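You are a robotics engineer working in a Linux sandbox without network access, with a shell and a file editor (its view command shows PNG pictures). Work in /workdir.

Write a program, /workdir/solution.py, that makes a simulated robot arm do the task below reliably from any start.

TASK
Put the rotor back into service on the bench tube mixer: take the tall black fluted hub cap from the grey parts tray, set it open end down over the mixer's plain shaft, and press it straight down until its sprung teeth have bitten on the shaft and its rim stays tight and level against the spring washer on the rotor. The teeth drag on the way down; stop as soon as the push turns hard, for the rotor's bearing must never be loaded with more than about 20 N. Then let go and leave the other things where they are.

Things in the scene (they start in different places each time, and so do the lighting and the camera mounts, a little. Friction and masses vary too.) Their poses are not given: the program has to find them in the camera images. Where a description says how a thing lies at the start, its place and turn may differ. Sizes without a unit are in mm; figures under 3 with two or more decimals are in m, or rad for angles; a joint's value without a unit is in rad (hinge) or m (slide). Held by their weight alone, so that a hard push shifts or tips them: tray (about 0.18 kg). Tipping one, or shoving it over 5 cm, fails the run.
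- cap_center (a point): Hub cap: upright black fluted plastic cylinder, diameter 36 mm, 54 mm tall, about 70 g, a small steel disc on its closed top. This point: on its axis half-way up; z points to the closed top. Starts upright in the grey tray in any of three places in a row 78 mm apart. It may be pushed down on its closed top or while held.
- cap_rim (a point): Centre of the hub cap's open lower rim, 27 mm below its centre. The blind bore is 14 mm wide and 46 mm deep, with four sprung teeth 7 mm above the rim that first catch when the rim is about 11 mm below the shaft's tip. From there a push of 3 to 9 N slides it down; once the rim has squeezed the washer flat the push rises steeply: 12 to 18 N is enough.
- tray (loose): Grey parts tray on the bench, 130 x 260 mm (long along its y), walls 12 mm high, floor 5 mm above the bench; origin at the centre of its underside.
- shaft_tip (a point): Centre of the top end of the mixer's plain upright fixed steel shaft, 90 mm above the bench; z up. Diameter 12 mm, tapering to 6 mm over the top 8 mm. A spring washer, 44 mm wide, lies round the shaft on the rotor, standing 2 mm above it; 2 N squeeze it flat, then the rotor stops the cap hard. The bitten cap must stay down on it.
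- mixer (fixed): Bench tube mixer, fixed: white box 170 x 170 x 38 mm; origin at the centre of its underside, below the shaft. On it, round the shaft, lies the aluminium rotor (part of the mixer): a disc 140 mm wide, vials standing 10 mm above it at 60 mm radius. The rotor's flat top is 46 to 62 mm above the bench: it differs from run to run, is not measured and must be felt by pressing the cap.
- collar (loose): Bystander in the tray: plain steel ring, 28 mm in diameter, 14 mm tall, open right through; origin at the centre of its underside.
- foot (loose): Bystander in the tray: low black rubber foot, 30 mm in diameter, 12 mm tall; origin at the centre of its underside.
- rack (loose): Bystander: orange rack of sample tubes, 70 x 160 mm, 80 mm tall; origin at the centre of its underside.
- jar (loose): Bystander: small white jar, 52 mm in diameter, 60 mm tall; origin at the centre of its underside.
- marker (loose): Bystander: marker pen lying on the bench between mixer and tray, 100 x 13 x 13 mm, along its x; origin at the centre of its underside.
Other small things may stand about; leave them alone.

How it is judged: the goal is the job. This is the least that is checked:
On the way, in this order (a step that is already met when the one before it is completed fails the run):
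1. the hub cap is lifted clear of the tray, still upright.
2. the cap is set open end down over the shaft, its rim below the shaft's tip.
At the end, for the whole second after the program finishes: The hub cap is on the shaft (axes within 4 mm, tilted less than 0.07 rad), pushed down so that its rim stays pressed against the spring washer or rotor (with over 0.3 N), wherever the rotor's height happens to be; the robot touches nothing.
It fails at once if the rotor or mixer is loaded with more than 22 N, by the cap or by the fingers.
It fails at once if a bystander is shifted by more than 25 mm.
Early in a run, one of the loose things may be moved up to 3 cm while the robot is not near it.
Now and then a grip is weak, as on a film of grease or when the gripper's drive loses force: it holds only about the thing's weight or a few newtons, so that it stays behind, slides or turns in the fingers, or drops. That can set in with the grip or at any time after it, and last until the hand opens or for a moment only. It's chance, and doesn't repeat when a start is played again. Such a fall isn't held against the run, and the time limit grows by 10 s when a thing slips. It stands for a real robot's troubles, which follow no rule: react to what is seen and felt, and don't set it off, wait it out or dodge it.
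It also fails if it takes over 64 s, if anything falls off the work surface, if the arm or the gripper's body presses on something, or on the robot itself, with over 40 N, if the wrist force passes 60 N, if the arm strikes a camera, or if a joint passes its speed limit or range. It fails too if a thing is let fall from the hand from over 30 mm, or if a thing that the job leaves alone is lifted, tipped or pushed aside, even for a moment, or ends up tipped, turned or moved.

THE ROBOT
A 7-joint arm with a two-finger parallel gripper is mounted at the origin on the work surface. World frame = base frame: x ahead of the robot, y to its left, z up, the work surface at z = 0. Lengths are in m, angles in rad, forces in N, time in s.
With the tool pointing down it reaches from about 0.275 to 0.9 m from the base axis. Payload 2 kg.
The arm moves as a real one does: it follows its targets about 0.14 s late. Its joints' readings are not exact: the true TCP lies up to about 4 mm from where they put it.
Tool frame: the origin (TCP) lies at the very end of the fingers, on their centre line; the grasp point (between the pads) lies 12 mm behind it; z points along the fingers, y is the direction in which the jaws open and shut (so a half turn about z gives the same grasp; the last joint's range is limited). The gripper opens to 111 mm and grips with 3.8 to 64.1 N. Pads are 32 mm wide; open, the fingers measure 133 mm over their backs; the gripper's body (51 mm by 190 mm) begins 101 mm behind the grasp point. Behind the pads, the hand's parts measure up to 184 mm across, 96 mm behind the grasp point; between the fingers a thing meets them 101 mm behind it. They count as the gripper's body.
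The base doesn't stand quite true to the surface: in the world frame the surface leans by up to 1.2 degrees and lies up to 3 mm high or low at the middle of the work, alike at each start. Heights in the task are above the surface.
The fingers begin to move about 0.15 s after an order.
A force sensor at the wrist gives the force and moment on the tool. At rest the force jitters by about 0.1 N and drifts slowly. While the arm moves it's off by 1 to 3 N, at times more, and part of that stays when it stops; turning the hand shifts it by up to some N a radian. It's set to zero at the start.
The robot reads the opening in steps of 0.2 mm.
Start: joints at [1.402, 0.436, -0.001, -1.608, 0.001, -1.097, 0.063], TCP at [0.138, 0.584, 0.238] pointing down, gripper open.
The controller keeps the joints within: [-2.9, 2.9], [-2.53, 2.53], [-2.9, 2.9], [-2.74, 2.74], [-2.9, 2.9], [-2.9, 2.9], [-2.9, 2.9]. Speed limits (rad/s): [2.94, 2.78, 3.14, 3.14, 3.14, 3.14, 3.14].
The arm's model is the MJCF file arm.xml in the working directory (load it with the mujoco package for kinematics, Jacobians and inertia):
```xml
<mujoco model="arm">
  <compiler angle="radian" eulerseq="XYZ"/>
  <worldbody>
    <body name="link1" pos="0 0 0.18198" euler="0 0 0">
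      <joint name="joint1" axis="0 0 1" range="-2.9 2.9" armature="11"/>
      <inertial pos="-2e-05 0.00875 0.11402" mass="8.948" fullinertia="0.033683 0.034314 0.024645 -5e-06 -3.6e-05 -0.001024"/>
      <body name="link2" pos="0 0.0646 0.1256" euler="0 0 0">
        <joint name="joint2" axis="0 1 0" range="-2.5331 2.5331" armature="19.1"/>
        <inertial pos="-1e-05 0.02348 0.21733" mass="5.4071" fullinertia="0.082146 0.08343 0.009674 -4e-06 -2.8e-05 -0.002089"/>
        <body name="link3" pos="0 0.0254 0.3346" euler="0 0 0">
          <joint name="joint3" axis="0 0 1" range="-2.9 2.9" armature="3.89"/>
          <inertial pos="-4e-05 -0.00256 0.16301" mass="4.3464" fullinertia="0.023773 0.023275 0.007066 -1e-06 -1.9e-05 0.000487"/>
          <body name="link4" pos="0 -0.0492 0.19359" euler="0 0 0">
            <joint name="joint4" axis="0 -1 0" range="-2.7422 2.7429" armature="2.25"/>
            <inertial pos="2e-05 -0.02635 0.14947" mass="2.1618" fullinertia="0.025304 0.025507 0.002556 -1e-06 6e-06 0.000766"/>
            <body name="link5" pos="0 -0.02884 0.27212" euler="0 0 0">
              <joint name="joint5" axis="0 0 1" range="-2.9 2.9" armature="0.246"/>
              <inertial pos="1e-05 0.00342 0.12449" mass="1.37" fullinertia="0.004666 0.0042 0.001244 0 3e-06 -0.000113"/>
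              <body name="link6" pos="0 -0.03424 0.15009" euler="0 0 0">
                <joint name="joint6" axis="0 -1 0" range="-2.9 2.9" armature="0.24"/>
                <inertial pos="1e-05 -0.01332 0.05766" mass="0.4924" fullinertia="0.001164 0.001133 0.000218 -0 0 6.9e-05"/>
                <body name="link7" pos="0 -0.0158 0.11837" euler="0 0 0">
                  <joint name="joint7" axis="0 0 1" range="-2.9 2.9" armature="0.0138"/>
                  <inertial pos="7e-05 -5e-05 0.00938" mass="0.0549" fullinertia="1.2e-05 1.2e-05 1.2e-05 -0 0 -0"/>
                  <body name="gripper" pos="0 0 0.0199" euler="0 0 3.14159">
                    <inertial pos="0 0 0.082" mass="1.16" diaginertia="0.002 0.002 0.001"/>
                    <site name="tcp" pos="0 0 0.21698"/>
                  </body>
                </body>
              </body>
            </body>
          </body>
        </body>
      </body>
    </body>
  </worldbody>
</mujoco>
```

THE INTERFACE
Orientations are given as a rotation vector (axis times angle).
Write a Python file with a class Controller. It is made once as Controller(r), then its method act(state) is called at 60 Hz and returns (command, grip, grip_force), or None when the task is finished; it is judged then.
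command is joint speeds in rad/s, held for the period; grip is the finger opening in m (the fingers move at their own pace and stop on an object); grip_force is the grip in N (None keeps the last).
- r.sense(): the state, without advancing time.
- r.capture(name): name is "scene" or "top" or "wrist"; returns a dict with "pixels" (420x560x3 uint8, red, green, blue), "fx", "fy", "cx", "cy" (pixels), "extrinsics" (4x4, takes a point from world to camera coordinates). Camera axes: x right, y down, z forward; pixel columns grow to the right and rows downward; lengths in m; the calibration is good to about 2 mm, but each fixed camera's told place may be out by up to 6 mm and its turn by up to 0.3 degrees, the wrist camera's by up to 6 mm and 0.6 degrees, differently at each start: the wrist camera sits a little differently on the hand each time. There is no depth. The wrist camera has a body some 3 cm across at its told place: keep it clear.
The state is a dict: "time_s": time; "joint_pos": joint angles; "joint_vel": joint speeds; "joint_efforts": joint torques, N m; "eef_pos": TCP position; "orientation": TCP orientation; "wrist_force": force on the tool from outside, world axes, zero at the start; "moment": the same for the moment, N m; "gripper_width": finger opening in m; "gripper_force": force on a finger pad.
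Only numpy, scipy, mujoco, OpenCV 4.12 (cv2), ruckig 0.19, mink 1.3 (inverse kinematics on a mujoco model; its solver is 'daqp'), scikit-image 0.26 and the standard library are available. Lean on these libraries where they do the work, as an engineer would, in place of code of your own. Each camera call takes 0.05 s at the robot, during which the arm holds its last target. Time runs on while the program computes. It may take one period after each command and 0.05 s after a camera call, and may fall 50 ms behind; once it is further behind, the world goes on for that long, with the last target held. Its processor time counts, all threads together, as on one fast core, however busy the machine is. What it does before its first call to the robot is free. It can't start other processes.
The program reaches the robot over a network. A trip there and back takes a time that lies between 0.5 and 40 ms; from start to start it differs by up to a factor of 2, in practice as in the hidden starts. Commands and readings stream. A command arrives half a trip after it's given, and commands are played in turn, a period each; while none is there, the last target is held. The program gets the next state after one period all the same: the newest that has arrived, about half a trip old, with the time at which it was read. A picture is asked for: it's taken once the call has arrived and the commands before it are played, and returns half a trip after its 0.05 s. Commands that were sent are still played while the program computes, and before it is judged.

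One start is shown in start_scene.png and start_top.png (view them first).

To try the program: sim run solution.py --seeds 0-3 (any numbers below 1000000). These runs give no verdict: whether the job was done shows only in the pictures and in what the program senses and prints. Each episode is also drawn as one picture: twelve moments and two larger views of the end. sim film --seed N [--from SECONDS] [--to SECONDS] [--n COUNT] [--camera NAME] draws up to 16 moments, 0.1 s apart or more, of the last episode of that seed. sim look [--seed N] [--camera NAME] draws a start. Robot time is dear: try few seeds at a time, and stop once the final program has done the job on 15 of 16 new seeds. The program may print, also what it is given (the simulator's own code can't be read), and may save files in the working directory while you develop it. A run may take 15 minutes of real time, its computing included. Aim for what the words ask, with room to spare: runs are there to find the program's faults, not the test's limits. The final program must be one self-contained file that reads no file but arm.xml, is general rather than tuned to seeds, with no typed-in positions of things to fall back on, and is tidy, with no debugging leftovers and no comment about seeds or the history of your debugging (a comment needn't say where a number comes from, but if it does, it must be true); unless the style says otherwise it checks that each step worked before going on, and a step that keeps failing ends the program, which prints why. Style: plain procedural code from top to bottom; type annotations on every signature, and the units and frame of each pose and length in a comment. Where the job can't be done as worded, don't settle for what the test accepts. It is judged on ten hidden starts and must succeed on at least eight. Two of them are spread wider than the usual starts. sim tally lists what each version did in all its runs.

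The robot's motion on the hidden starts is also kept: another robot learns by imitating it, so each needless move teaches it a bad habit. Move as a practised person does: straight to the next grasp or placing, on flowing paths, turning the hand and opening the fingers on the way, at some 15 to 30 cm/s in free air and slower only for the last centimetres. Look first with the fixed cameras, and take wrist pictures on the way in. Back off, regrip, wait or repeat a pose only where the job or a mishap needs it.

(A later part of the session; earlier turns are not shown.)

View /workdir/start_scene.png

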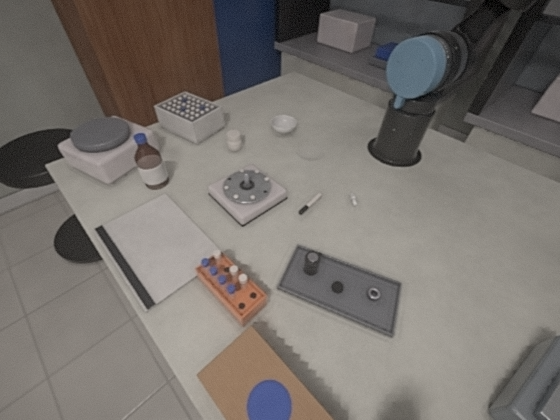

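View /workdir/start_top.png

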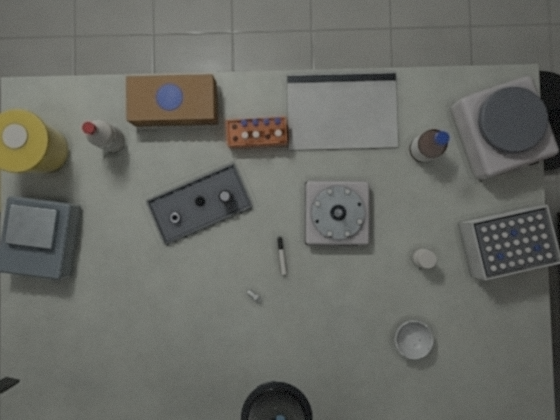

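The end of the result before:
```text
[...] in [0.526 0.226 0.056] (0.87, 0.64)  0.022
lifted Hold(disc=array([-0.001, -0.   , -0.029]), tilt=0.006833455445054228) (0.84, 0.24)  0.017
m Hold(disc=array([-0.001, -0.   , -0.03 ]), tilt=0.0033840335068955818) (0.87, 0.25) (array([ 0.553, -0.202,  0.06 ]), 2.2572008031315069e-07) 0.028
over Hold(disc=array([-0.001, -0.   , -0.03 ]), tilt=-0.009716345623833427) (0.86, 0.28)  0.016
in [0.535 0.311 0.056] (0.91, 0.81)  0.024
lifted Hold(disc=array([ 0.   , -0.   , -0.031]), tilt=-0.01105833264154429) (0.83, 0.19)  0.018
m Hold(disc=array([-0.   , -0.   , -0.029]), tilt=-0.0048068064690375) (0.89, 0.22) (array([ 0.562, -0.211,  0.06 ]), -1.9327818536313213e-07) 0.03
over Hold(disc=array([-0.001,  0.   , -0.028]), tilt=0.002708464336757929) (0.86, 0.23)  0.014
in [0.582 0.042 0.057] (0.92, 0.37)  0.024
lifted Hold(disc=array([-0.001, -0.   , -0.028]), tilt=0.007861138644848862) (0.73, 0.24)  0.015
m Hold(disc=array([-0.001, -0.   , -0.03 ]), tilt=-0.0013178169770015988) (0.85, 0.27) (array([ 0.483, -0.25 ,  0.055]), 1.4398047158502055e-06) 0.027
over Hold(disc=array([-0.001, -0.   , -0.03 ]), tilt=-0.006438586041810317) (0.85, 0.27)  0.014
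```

```bash
cd /workdir; python - <<'E'
s=open('solution.py').read()
def rep(a,b):
    global s
    assert s.count(a)==1,a
    s=s.replace(a,b)
rep('''DISC_EDGES = ((DISC_RADIUS, -0.65), (CAP_RADIUS - 0.0005, 0.35))''','''# The disc's last edge counts against the collar, which has a dark hole there.
DISC_EDGES = ((DISC_RADIUS, -0.65), (CAP_RADIUS - 0.0005, 0.35), (0.006, -0.3))''')
rep('''    score, centre = max((best_point(edge_score(plan_view(view, level), step, edges), level)
                         for level in levels), key=lambda pair: pair[0])
''','''    inside = np.all(abs(grid - guess) <= aside, axis=-1)
    scores = [inside * edge_score(plan_view(view, level), step, edges) for level in levels]
    score, centre = best_point(np.array(scores), np.array(levels))
''')
rep("lean]), (5, 2))","lean]), (3, 1.5))")
rep("share < 0.75","share < 0.7")
rep('''cv2.cvtColor(shot["pixels"], cv2.COLOR_RGB2GRAY).astype(np.float32)''','''shot["pixels"].astype(np.float32) @ np.float32([0.6, 0.3, 0.1])  # orange looks light''')
open('solution.py','w').write(s)
E
python dev/off.py | cut -c1-150
cat > dev/tail.py <<'E'

import pickle, os
_C = Controller
class _R:
    def __init__(s,r): s.r=r; s.pics=[]; s.st=r.sense()
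    def sense(s): return s.r.sense()
    def capture(s,n):
        v=s.r.capture(n); s.pics.append(dict(v,name=n,s=s.st,tag=f"{s.st['time_s']:.2f}")); return v
np.set_printoptions(precision=4,suppress=True)
_T=[0]
def _tr(name):
    f=globals()[name]
    def g(*a,**k):
        o=f(*a,**k); print(f'{_T[0]:.2f}',name,o); return o
    globals()[name]=g
for _n in ('see_hold','see_cap','spot_cap','spot_fallen_cap','see_lying_cap','top_faces_camera'):
    if _n in globals(): _tr(_n)
_pd=push_down
def push_down(arm,w,d,h):
    n=len(arm.forces);o=yield from _pd(arm,w,d,h);F=np.array(arm.forces[n+20:] or arm.forces[-1:]);F=F-F[0]
    print(f'{_T[0]:.2f} push',o,'washer',w,'rim-washer %.1f'%((arm.state['eef_pos'][2]-d-w[2])*1e3),'maxF',abs(F).max(0).round(1));return o
class Controller:
    def __init__(s,r): s.r=_R(r); s.c=_C(s.r); s.log=[]; s.m={}
    def act(s,st):
        s.r.st=st;_T[0]=st['time_s'];o=s.c.act(st)
        if o is not None and 'fault' in globals(): o=fault(s.m,st,o)
        s.log.append(dict(st,cmd=o))
        if o is None:
            f='dev/r_%d.pkl'%(abs(s.r.pics[0]['extrinsics'][:3,3].sum())*1e6%1e5);print(f);pickle.dump((s.log,s.r.pics),open(f,'wb'))
        return o
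E
cat solution.py dev/tail.py > logged.py; sim run logged.py --seeds 8-15 | grep -v drawn
```

```text
[ 0.572 -0.153  0.056] [0.587 0.354 0.059] [(1.71, 0.86, array([0.476, 0.003])), (2.02, 1.41, array([0.566, 0.549]))] [-4.279  1.752 -1.252] 0.014
[ 0.482 -0.261  0.056] [0.59  0.108 0.059] [(1.89, 0.83, array([0.626, 0.234])), (1.97, 1.29, array([0.779, 0.006]))] [ 2.13   2.962 -1.706] 0.012
[ 0.533 -0.288  0.056] [0.455 0.126 0.059] [(1.79, 0.89, array([0.485, 0.195])), (2.0, 1.37, array([ 0.749, -0.546]))] [-0.236  3.515  0.888] 0.011
[ 0.485 -0.249  0.056] [0.584 0.042 0.059] [(1.9, 0.87, array([0.548, 0.108])), (2.02, 1.48, array([0.77 , 0.042]))] [ 1.425 -4.698 -0.007] 0.011
[ 0.545 -0.255  0.056] [0.557 0.12  0.059] [(1.84, 0.89, array([0.536, 0.096])), (2.01, 1.51, array([0.752, 0.045]))] [ 0.218 -0.264 -3.445] 0.009
[ 0.56  -0.21   0.056] [0.536 0.312 0.059] [(1.88, 0.8, array([0.695, 0.444])), (2.03, 1.27, array([0.779, 0.039]))] [-0.757 -2.766  3.059] 0.009
[ 0.512 -0.318  0.056] [0.455 0.183 0.059] [(1.59, 0.85, array([0.455, 0.183])), (2.03, 1.33, array([0.479, 0.201]))] [ 1.435  0.5   -5.047] 0.01
[ 0.512 -0.339  0.056] [0.416 0.354 0.059] [(1.97, 1.11, array([0.425, 0.324])), (2.01, 1.42, array([0.389, 0.369]))] [ 1.138  0.993 -2.504] 0.01
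[ 0.587 -0.207  0.056] [0.551 0.24  0.059] [(1.98, 0.92, array([ 0.41 , -0.345])), (2.03, 1.24, array([ 0.77 , -0.006]))] [-2.85   1.041 -1.931] 0.01
[ 0.557 -0.207  0.056] [0.527 0.225 0.059] [(1.84, 0.82, array([ 0.761, -0.48 ])), (2.01, 1.38, array([0.773, 0.057]))] [-3.148 -0.577 -2.272] 0.01
[ 0.515 -0.3    0.056] [0.47  0.039 0.059] [(1.77, 0.77, array([0.509, 0.156])), (1.82, 1.37, array([0.575, 0.54 ]))] [-4.441  2.154  2.67 ] 0.012
[ 0.479 -0.147  0.056] [0.584 0.321 0.059] [(1.72, 0.95, array([ 0.494, -0.432])), (2.04, 1.26, array([ 0.554, -0.099]))] [-0.011  3.356  2.14 ] 0.012
in50 [0.446 0.123 0.061] (0.87, 0.56)  0.022
lifted Hold(disc=array([-0.006, -0.   , -0.024]), tilt=-0.006256084231861354) (0.88, 0.0)  0.016
m Hold(disc=array([-0.005, -0.   , -0.025]), tilt=-0.016425448670410826) (0.93, 0.24) (array([ 0.525, -0.286,  0.053]), 4.955518789384005e-07) 0.031
in50 [0.553 0.124 0.055] (0.9, 0.53)  0.027
lifted Hold(disc=array([-0.004, -0.   , -0.023]), tilt=-0.007475342585385679) (1.0, 0.0)  0.013
m Hold(disc=array([-0.005, -0.   , -0.022]), tilt=-0.008460702645642148) (0.97, 0.0) (array([ 0.541, -0.249,  0.049]), 1.2763964473319445e-07) 0.023
in50 [0.582 0.104 0.056] (0.89, 0.54)  0.024
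lifted None (0.85, 0.66)  0.015
m Hold(disc=array([-0.007, -0.   , -0.02 ]), tilt=-0.002297415118371733) (0.87, 0.0) (array([ 0.475, -0.261,  0.059]), 2.65776129256283e-07) 0.03
in50 [0.591 0.346 0.054] (0.91, 0.53)  0.021
lifted Hold(disc=array([ 0.006,  0.   , -0.018]), tilt=0.004269776190498009) (0.91, 0.28)  0.015
m Hold(disc=array([ 0.006, -0.   , -0.017]), tilt=0.0049830887559796505) (0.84, 0.43) (array([ 0.574, -0.161,  0.053]), -1.1338762811835915e-07) 0.026
in [0.456 0.186 0.06 ] (0.91, 0.48)  0.021
lifted Hold(disc=array([-0.001, -0.   , -0.032]), tilt=-0.005286139425710866) (0.91, 0.43)  0.015
m Hold(disc=array([-0.002,  0.   , -0.03 ]), tilt=0.00669296915137264) (0.87, 0.47) (array([ 0.51 , -0.313,  0.048]), 1.780773468856682e-07) 0.024
over Hold(disc=array([-0.002, -0.   , -0.03 ]), tilt=-0.013768771672137452) (0.82, 0.44)  0.014
in [0.526 0.226 0.056] (0.85, 0.5)  0.022
lifted None (0.9, 0.71)  0.016
m Hold(disc=array([-0.001, -0.   , -0.03 ]), tilt=0.0031588102157199894) (0.8, 0.54) (array([ 0.553, -0.202,  0.06 ]), 2.1521622082377834e-07) 0.027
over Hold(disc=array([-0.001, -0.   , -0.03 ]), tilt=-0.01006735416247221) (0.75, 0.44)  0.013
in [0.535 0.311 0.056] (0.89, 0.58)  0.022
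lifted Hold(disc=array([ 0.   , -0.   , -0.031]), tilt=-0.010662861228429282) (0.86, 0.67)  0.014
m Hold(disc=array([-0.   , -0.   , -0.029]), tilt=-0.0048074710152098445) (0.98, 0.0) (array([ 0.562, -0.211,  0.06 ]), -1.8898668491862683e-07) 0.025
over Hold(disc=array([-0.001,  0.   , -0.028]), tilt=0.0028924504291746866) (0.93, 0.77)  0.015
in [0.582 0.042 0.057] (0.93, 0.51)  0.024
lifted Hold(disc=array([-0.001, -0.   , -0.028]), tilt=0.009331172165398097) (0.76, 0.74)  0.019
m Hold(disc=array([-0.001, -0.   , -0.03 ]), tilt=-0.002264034573656183) (0.92, 0.0) (array([ 0.483, -0.25 ,  0.055]), 1.4312663628030068e-06) 0.031
over Hold(disc=array([-0.001, -0.   , -0.03 ]), tilt=-0.006394412871379296) (0.91, -0.0)  0.018
seed 8: stopped at 3.03 s: the arm or the gripper's body pressed on something with over 40 N (3.03 s)
  peaks (forces smoothed over 0.04 s; joint_speed as a share of its limit): {'wrist_N': 42.02, 'joint_speed': 0.65}
  printed:
    0.00 spot_cap [0.551 0.24  0.059]
    0.19 see_cap None
    0.28 see_cap None
    No upright cap at the expected place.
    0.51 see_cap None
    0.51 see_cap None
    0.68 spot_cap [0.551 0.24  0.059]
    0.82 see_cap None
    0.90 see_cap None
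    No upright cap at the expected place.
    1.14 see_cap None
    1.14 see_cap None
    1.31 spot_cap [0.551 0.24  0.059]
    1.45 see_cap None
    1.53 see_cap None
    No upright cap at the expected place.
    1.77 see_cap None
    1.77 see_cap None
    1.94 spot_cap [0.551 0.24  0.059]
    2.08 see_cap None
    2.16 see_cap None
    No upright cap at the expected place.
    2.40 see_cap None
    2.40 see_cap None
    2.57 spot_cap [0.551 0.24  0.059]
    2.71 see_cap None
    2.79 see_cap None
    No upright cap at the expected place.
seed 9: stopped at 3.03 s: the arm or the gripper's body pressed on something with over 40 N (3.03 s)
  peaks (forces smoothed over 0.04 s; joint_speed as a share of its limit): {'wrist_N': 44.17, 'joint_speed': 0.65}
  printed:
    0.00 spot_cap [0.416 0.354 0.059]
    0.19 see_cap None
    0.28 see_cap None
    No upright cap at the expected place.
    0.51 see_cap None
    0.51 see_cap None
    0.68 spot_cap [0.416 0.354 0.059]
    0.82 see_cap None
    0.90 see_cap None
    No upright cap at the expected place.
    1.13 see_cap None
    1.13 see_cap None
    1.30 spot_cap [0.416 0.354 0.059]
    1.44 see_cap None
    1.52 see_cap None
    No upright cap at the expected place.
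    1.76 see_cap None
    1.76 see_cap None
    1.93 spot_cap [0.416 0.354 0.059]
    2.07 see_cap None
    2.15 see_cap None
    No upright cap at the expected place.
    2.38 see_cap None
    2.38 see_cap None
    2.55 spot_cap [0.416 0.354 0.059]
    2.69 see_cap None
    2.77 see_cap None
    No upright cap at the expected place.
seed 10: stopped at 3.02 s: the arm or the gripper's body pressed on something with over 40 N (3.02 s)
  peaks (forces smoothed over 0.04 s; joint_speed as a share of its limit): {'wrist_N': 40.36, 'joint_speed': 0.65}
  printed:
    0.00 spot_cap [0.47  0.039 0.059]
    0.19 see_cap None
    0.28 see_cap None
    No upright cap at the expected place.
    0.51 see_cap None
    0.51 see_cap None
    0.68 spot_cap [0.47  0.039 0.059]
    0.82 see_cap None
    0.90 see_cap None
    No upright cap at the expected place.
    1.14 see_cap None
    1.14 see_cap None
    1.31 spot_cap [0.47  0.039 0.059]
    1.45 see_cap None
    1.53 see_cap None
    No upright cap at the expected place.
    1.77 see_cap None
    1.77 see_cap None
    1.94 spot_cap [0.47  0.039 0.059]
    2.08 see_cap None
    2.16 see_cap None
    No upright cap at the expected place.
    2.39 see_cap None
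    2.39 see_cap None
    2.57 spot_cap [0.47  0.039 0.059]
    2.70 see_cap None
    2.79 see_cap None
    No upright cap at the expected place.
seed 11: stopped at 3.03 s: the arm or the gripper's body pressed on something with over 40 N (3.03 s)
  peaks (forces smoothed over 0.04 s; joint_speed as a share of its limit): {'wrist_N': 43.03, 'joint_speed': 0.65}
  printed:
    0.00 spot_cap [0.584 0.321 0.059]
    0.19 see_cap None
    0.28 see_cap None
    No upright cap at the expected place.
    0.51 see_cap None
    0.51 see_cap None
    0.68 spot_cap [0.584 0.324 0.059]
    0.82 see_cap None
    0.90 see_cap None
    No upright cap at the expected place.
    1.13 see_cap None
    1.13 see_cap None
    1.31 spot_cap [0.584 0.324 0.059]
    1.44 see_cap None
    1.53 see_cap None
    No upright cap at the expected place.
    1.77 see_cap None
    1.77 see_cap None
    1.93 spot_cap [0.584 0.324 0.059]
    2.08 see_cap None
    2.16 see_cap None
    No upright cap at the expected place.
    2.39 see_cap None
    2.39 see_cap None
    2.57 spot_cap [0.584 0.324 0.059]
    2.70 see_cap None
    2.78 see_cap None
    No upright cap at the expected place.
seed 12: stopped at 3.02 s: the arm or the gripper's body pressed on something with over 40 N (3.02 s)
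  peaks (forces smoothed over 0.04 s; joint_speed as a share of its limit): {'wrist_N': 40.28, 'joint_speed': 0.65}
  printed:
    0.00 spot_cap [0.509 0.351 0.059]
    0.19 see_cap None
    0.28 see_cap None
    No upright cap at the expected place.
    0.51 see_cap None
    0.51 see_cap None
    0.68 spot_cap [0.509 0.351 0.059]
    0.82 see_cap None
    0.90 see_cap None
    No upright cap at the expected place.
    1.14 see_cap None
    1.14 see_cap None
    1.31 spot_cap [0.509 0.351 0.059]
    1.45 see_cap None
    1.53 see_cap None
    No upright cap at the expected place.
    1.77 see_cap None
    1.77 see_cap None
    1.94 spot_cap [0.509 0.351 0.059]
    2.08 see_cap None
    2.16 see_cap None
    No upright cap at the expected place.
    2.40 see_cap None
    2.40 see_cap None
    2.57 spot_cap [0.509 0.351 0.059]
    2.70 see_cap None
    2.79 see_cap None
    No upright cap at the expected place.
seed 13: stopped at 3.02 s: the arm or the gripper's body pressed on something with over 40 N (3.02 s)
  peaks (forces smoothed over 0.04 s; joint_speed as a share of its limit): {'wrist_N': 41.25, 'joint_speed': 0.65}
  printed:
    0.00 spot_cap [0.617 0.153 0.059]
    0.19 see_cap None
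    0.28 see_cap None
    No upright cap at the expected place.
    0.51 see_cap None
    0.51 see_cap None
    0.68 spot_cap [0.617 0.153 0.059]
    0.82 see_cap None
    0.90 see_cap None
    No upright cap at the expected place.
    1.13 see_cap None
    1.13 see_cap None
    1.30 spot_cap [0.617 0.153 0.059]
    1.44 see_cap None
    1.52 see_cap None
    No upright cap at the expected place.
    1.76 see_cap None
    1.76 see_cap None
    1.93 spot_cap [0.617 0.153 0.059]
    2.07 see_cap None
    2.15 see_cap None
    No upright cap at the expected place.
    2.38 see_cap None
    2.38 see_cap None
    2.55 spot_cap [0.617 0.153 0.059]
    2.69 see_cap None
    2.77 see_cap None
    No upright cap at the expected place.
seed 14: stopped at 3.02 s: the arm or the gripper's body pressed on something with over 40 N (3.02 s)
  peaks (forces smoothed over 0.04 s; joint_speed as a share of its limit): {'wrist_N': 42.55, 'joint_speed': 0.65}
  printed:
    0.00 spot_cap [0.488 0.147 0.059]
    0.19 see_cap None
    0.28 see_cap None
    No upright cap at the expected place.
    0.51 see_cap None
    0.51 see_cap None
    0.68 spot_cap [0.488 0.147 0.059]
    0.82 see_cap None
    0.90 see_cap None
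    No upright cap at the expected place.
    1.13 see_cap None
    1.13 see_cap None
    1.31 spot_cap [0.488 0.147 0.059]
    1.44 see_cap None
    1.52 see_cap None
    No upright cap at the expected place.
    1.77 see_cap None
    1.77 see_cap None
    1.93 spot_cap [0.488 0.147 0.059]
    2.07 see_cap None
    2.16 see_cap None
    No upright cap at the expected place.
    2.39 see_cap None
    2.39 see_cap None
    2.56 spot_cap [0.488 0.147 0.059]
    2.70 see_cap None
    2.78 see_cap None
    No upright cap at the expected place.
seed 15: stopped at 3.03 s: the arm or the gripper's body pressed on something with over 40 N (3.03 s)
  peaks (forces smoothed over 0.04 s; joint_speed as a share of its limit): {'wrist_N': 42.64, 'joint_speed': 0.65}
  printed:
    0.00 spot_cap [0.623 0.195 0.059]
    0.19 see_cap None
    0.28 see_cap None
    No upright cap at the expected place.
    0.51 see_cap None
    0.51 see_cap None
    0.68 spot_cap [0.623 0.195 0.059]
    0.82 see_cap None
    0.90 see_cap None
    No upright cap at the expected place.
    1.14 see_cap None
    1.14 see_cap None
    1.31 spot_cap [0.623 0.195 0.059]
    1.44 see_cap None
    1.53 see_cap None
    No upright cap at the expected place.
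    1.77 see_cap None
    1.77 see_cap None
    1.93 spot_cap [0.623 0.195 0.059]
    2.08 see_cap None
    2.16 see_cap None
    No upright cap at the expected place.
    2.39 see_cap None
    2.39 see_cap None
    2.57 spot_cap [0.623 0.195 0.059]
    2.70 see_cap None
    2.78 see_cap None
    No upright cap at the expected place.
8 run
```

```bash
cd /workdir; cat > dev/ed.py <<'E'
s=open('solution.py').read()
def rep(a,b):
    global s
    assert s.count(a)==1,(s.count(a),a)
    s=s.replace(a,b);open('solution.py','w').write(s)
def between(a,b,new):
    i=s.index(a);rep(s[i:s.index(b,i)],new)
E
PYTHONPATH=dev python - <<'E'
from ed import *
rep('''    step = ruckig.OutputParameter(5)
    result = arm.planner.update(arm.path, step)
    step.pass_to_input(arm.path)''','''    result = arm.planner.update(arm.path, arm.progress)
    arm.progress.pass_to_input(arm.path)''')
rep('''    state: dict[str, Any]
''','''    progress: ruckig.OutputParameter
    state: dict[str, Any]
''')
rep('path, state, state["gripper_width"],','path, ruckig.OutputParameter(5), state, state["gripper_width"],')
E
PYTHONPATH=dev python - <<'E'
from off import *
d=pickle.load(open(sorted(glob.glob('dev/s0_*'))[0],'rb'));st=dict(d['state'])
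a=S.make_arm(N(sense=lambda:st))
def job():
    yield from S.move(a,np.array([.5,.2,.11,-.9,0]),blend=.035);print('a')
    yield from S.move(a,np.array([.505,.2,.08,-.9,0]),blend=.015);print('b')
    yield from S.lower(a,np.array([.505,.2,.025,-.9,0]));print('c')
    yield from S.halt(a,.3)
    yield from S.move(a,np.array([.505,.2,.148,-.9,0]),.22,blend=.05);print('d')
    yield from S.move(a,np.array([.5,-.2,.148,-.9,0]),blend=.03);print('e')
    yield from S.move(a,np.array([.505,-.205,.123,-.9,0]));print('f')
    for _ in range(20): yield from S.glide(a,np.array([0,0,-.012]))
    yield from S.halt(a)
g=job();c=next(g);k=0
try:
    while 1:
        st['time_s']+=1/60;c=g.send(st);k+=1
        if k%8==0:print(round(st['time_s'],2),a.joints.get_transform_frame_to_world('tcp','site').translation(),np.array(a.path.current_velocity),abs(c[0]).max().round(2))
except StopIteration:print(a.joints.q)
fo=S.fit_outline
def fo2(*x):
    o=fo(*x);print('fit',o);return o
S.fit_outline=fo2;ims=[]
for f in('dev/p1_587_102.pkl','dev/p2_522_222.pkl'):
    P={p['tag']:p for p in pickle.load(open(f,'rb'))[1]};P['wrist']=P['start'];a=arm(P,P['start']['s']);S.calibrate_wrist_camera(a);P['wrist']=P['lifted'];S.see_hold(S.take_wrist_picture(a))
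    ims.append(cv2.resize(P['wrist']['pixels'][220:350,230:360,::-1],None,fx=5,fy=5))
cv2.imwrite('dev/z.png',np.hstack(ims))
E
```

View /workdir/dev/z.png

```text
Traceback (most recent call last):
  File "<stdin>", line 1, in <module>
  File "/workdir/dev/off.py", line 2, in <module>
    import solution as S,numpy as np,cv2
  File "/workdir/solution.py", line 13, in <module>
    import cv2
ModuleNotFoundError: No module named 'cv2'
```

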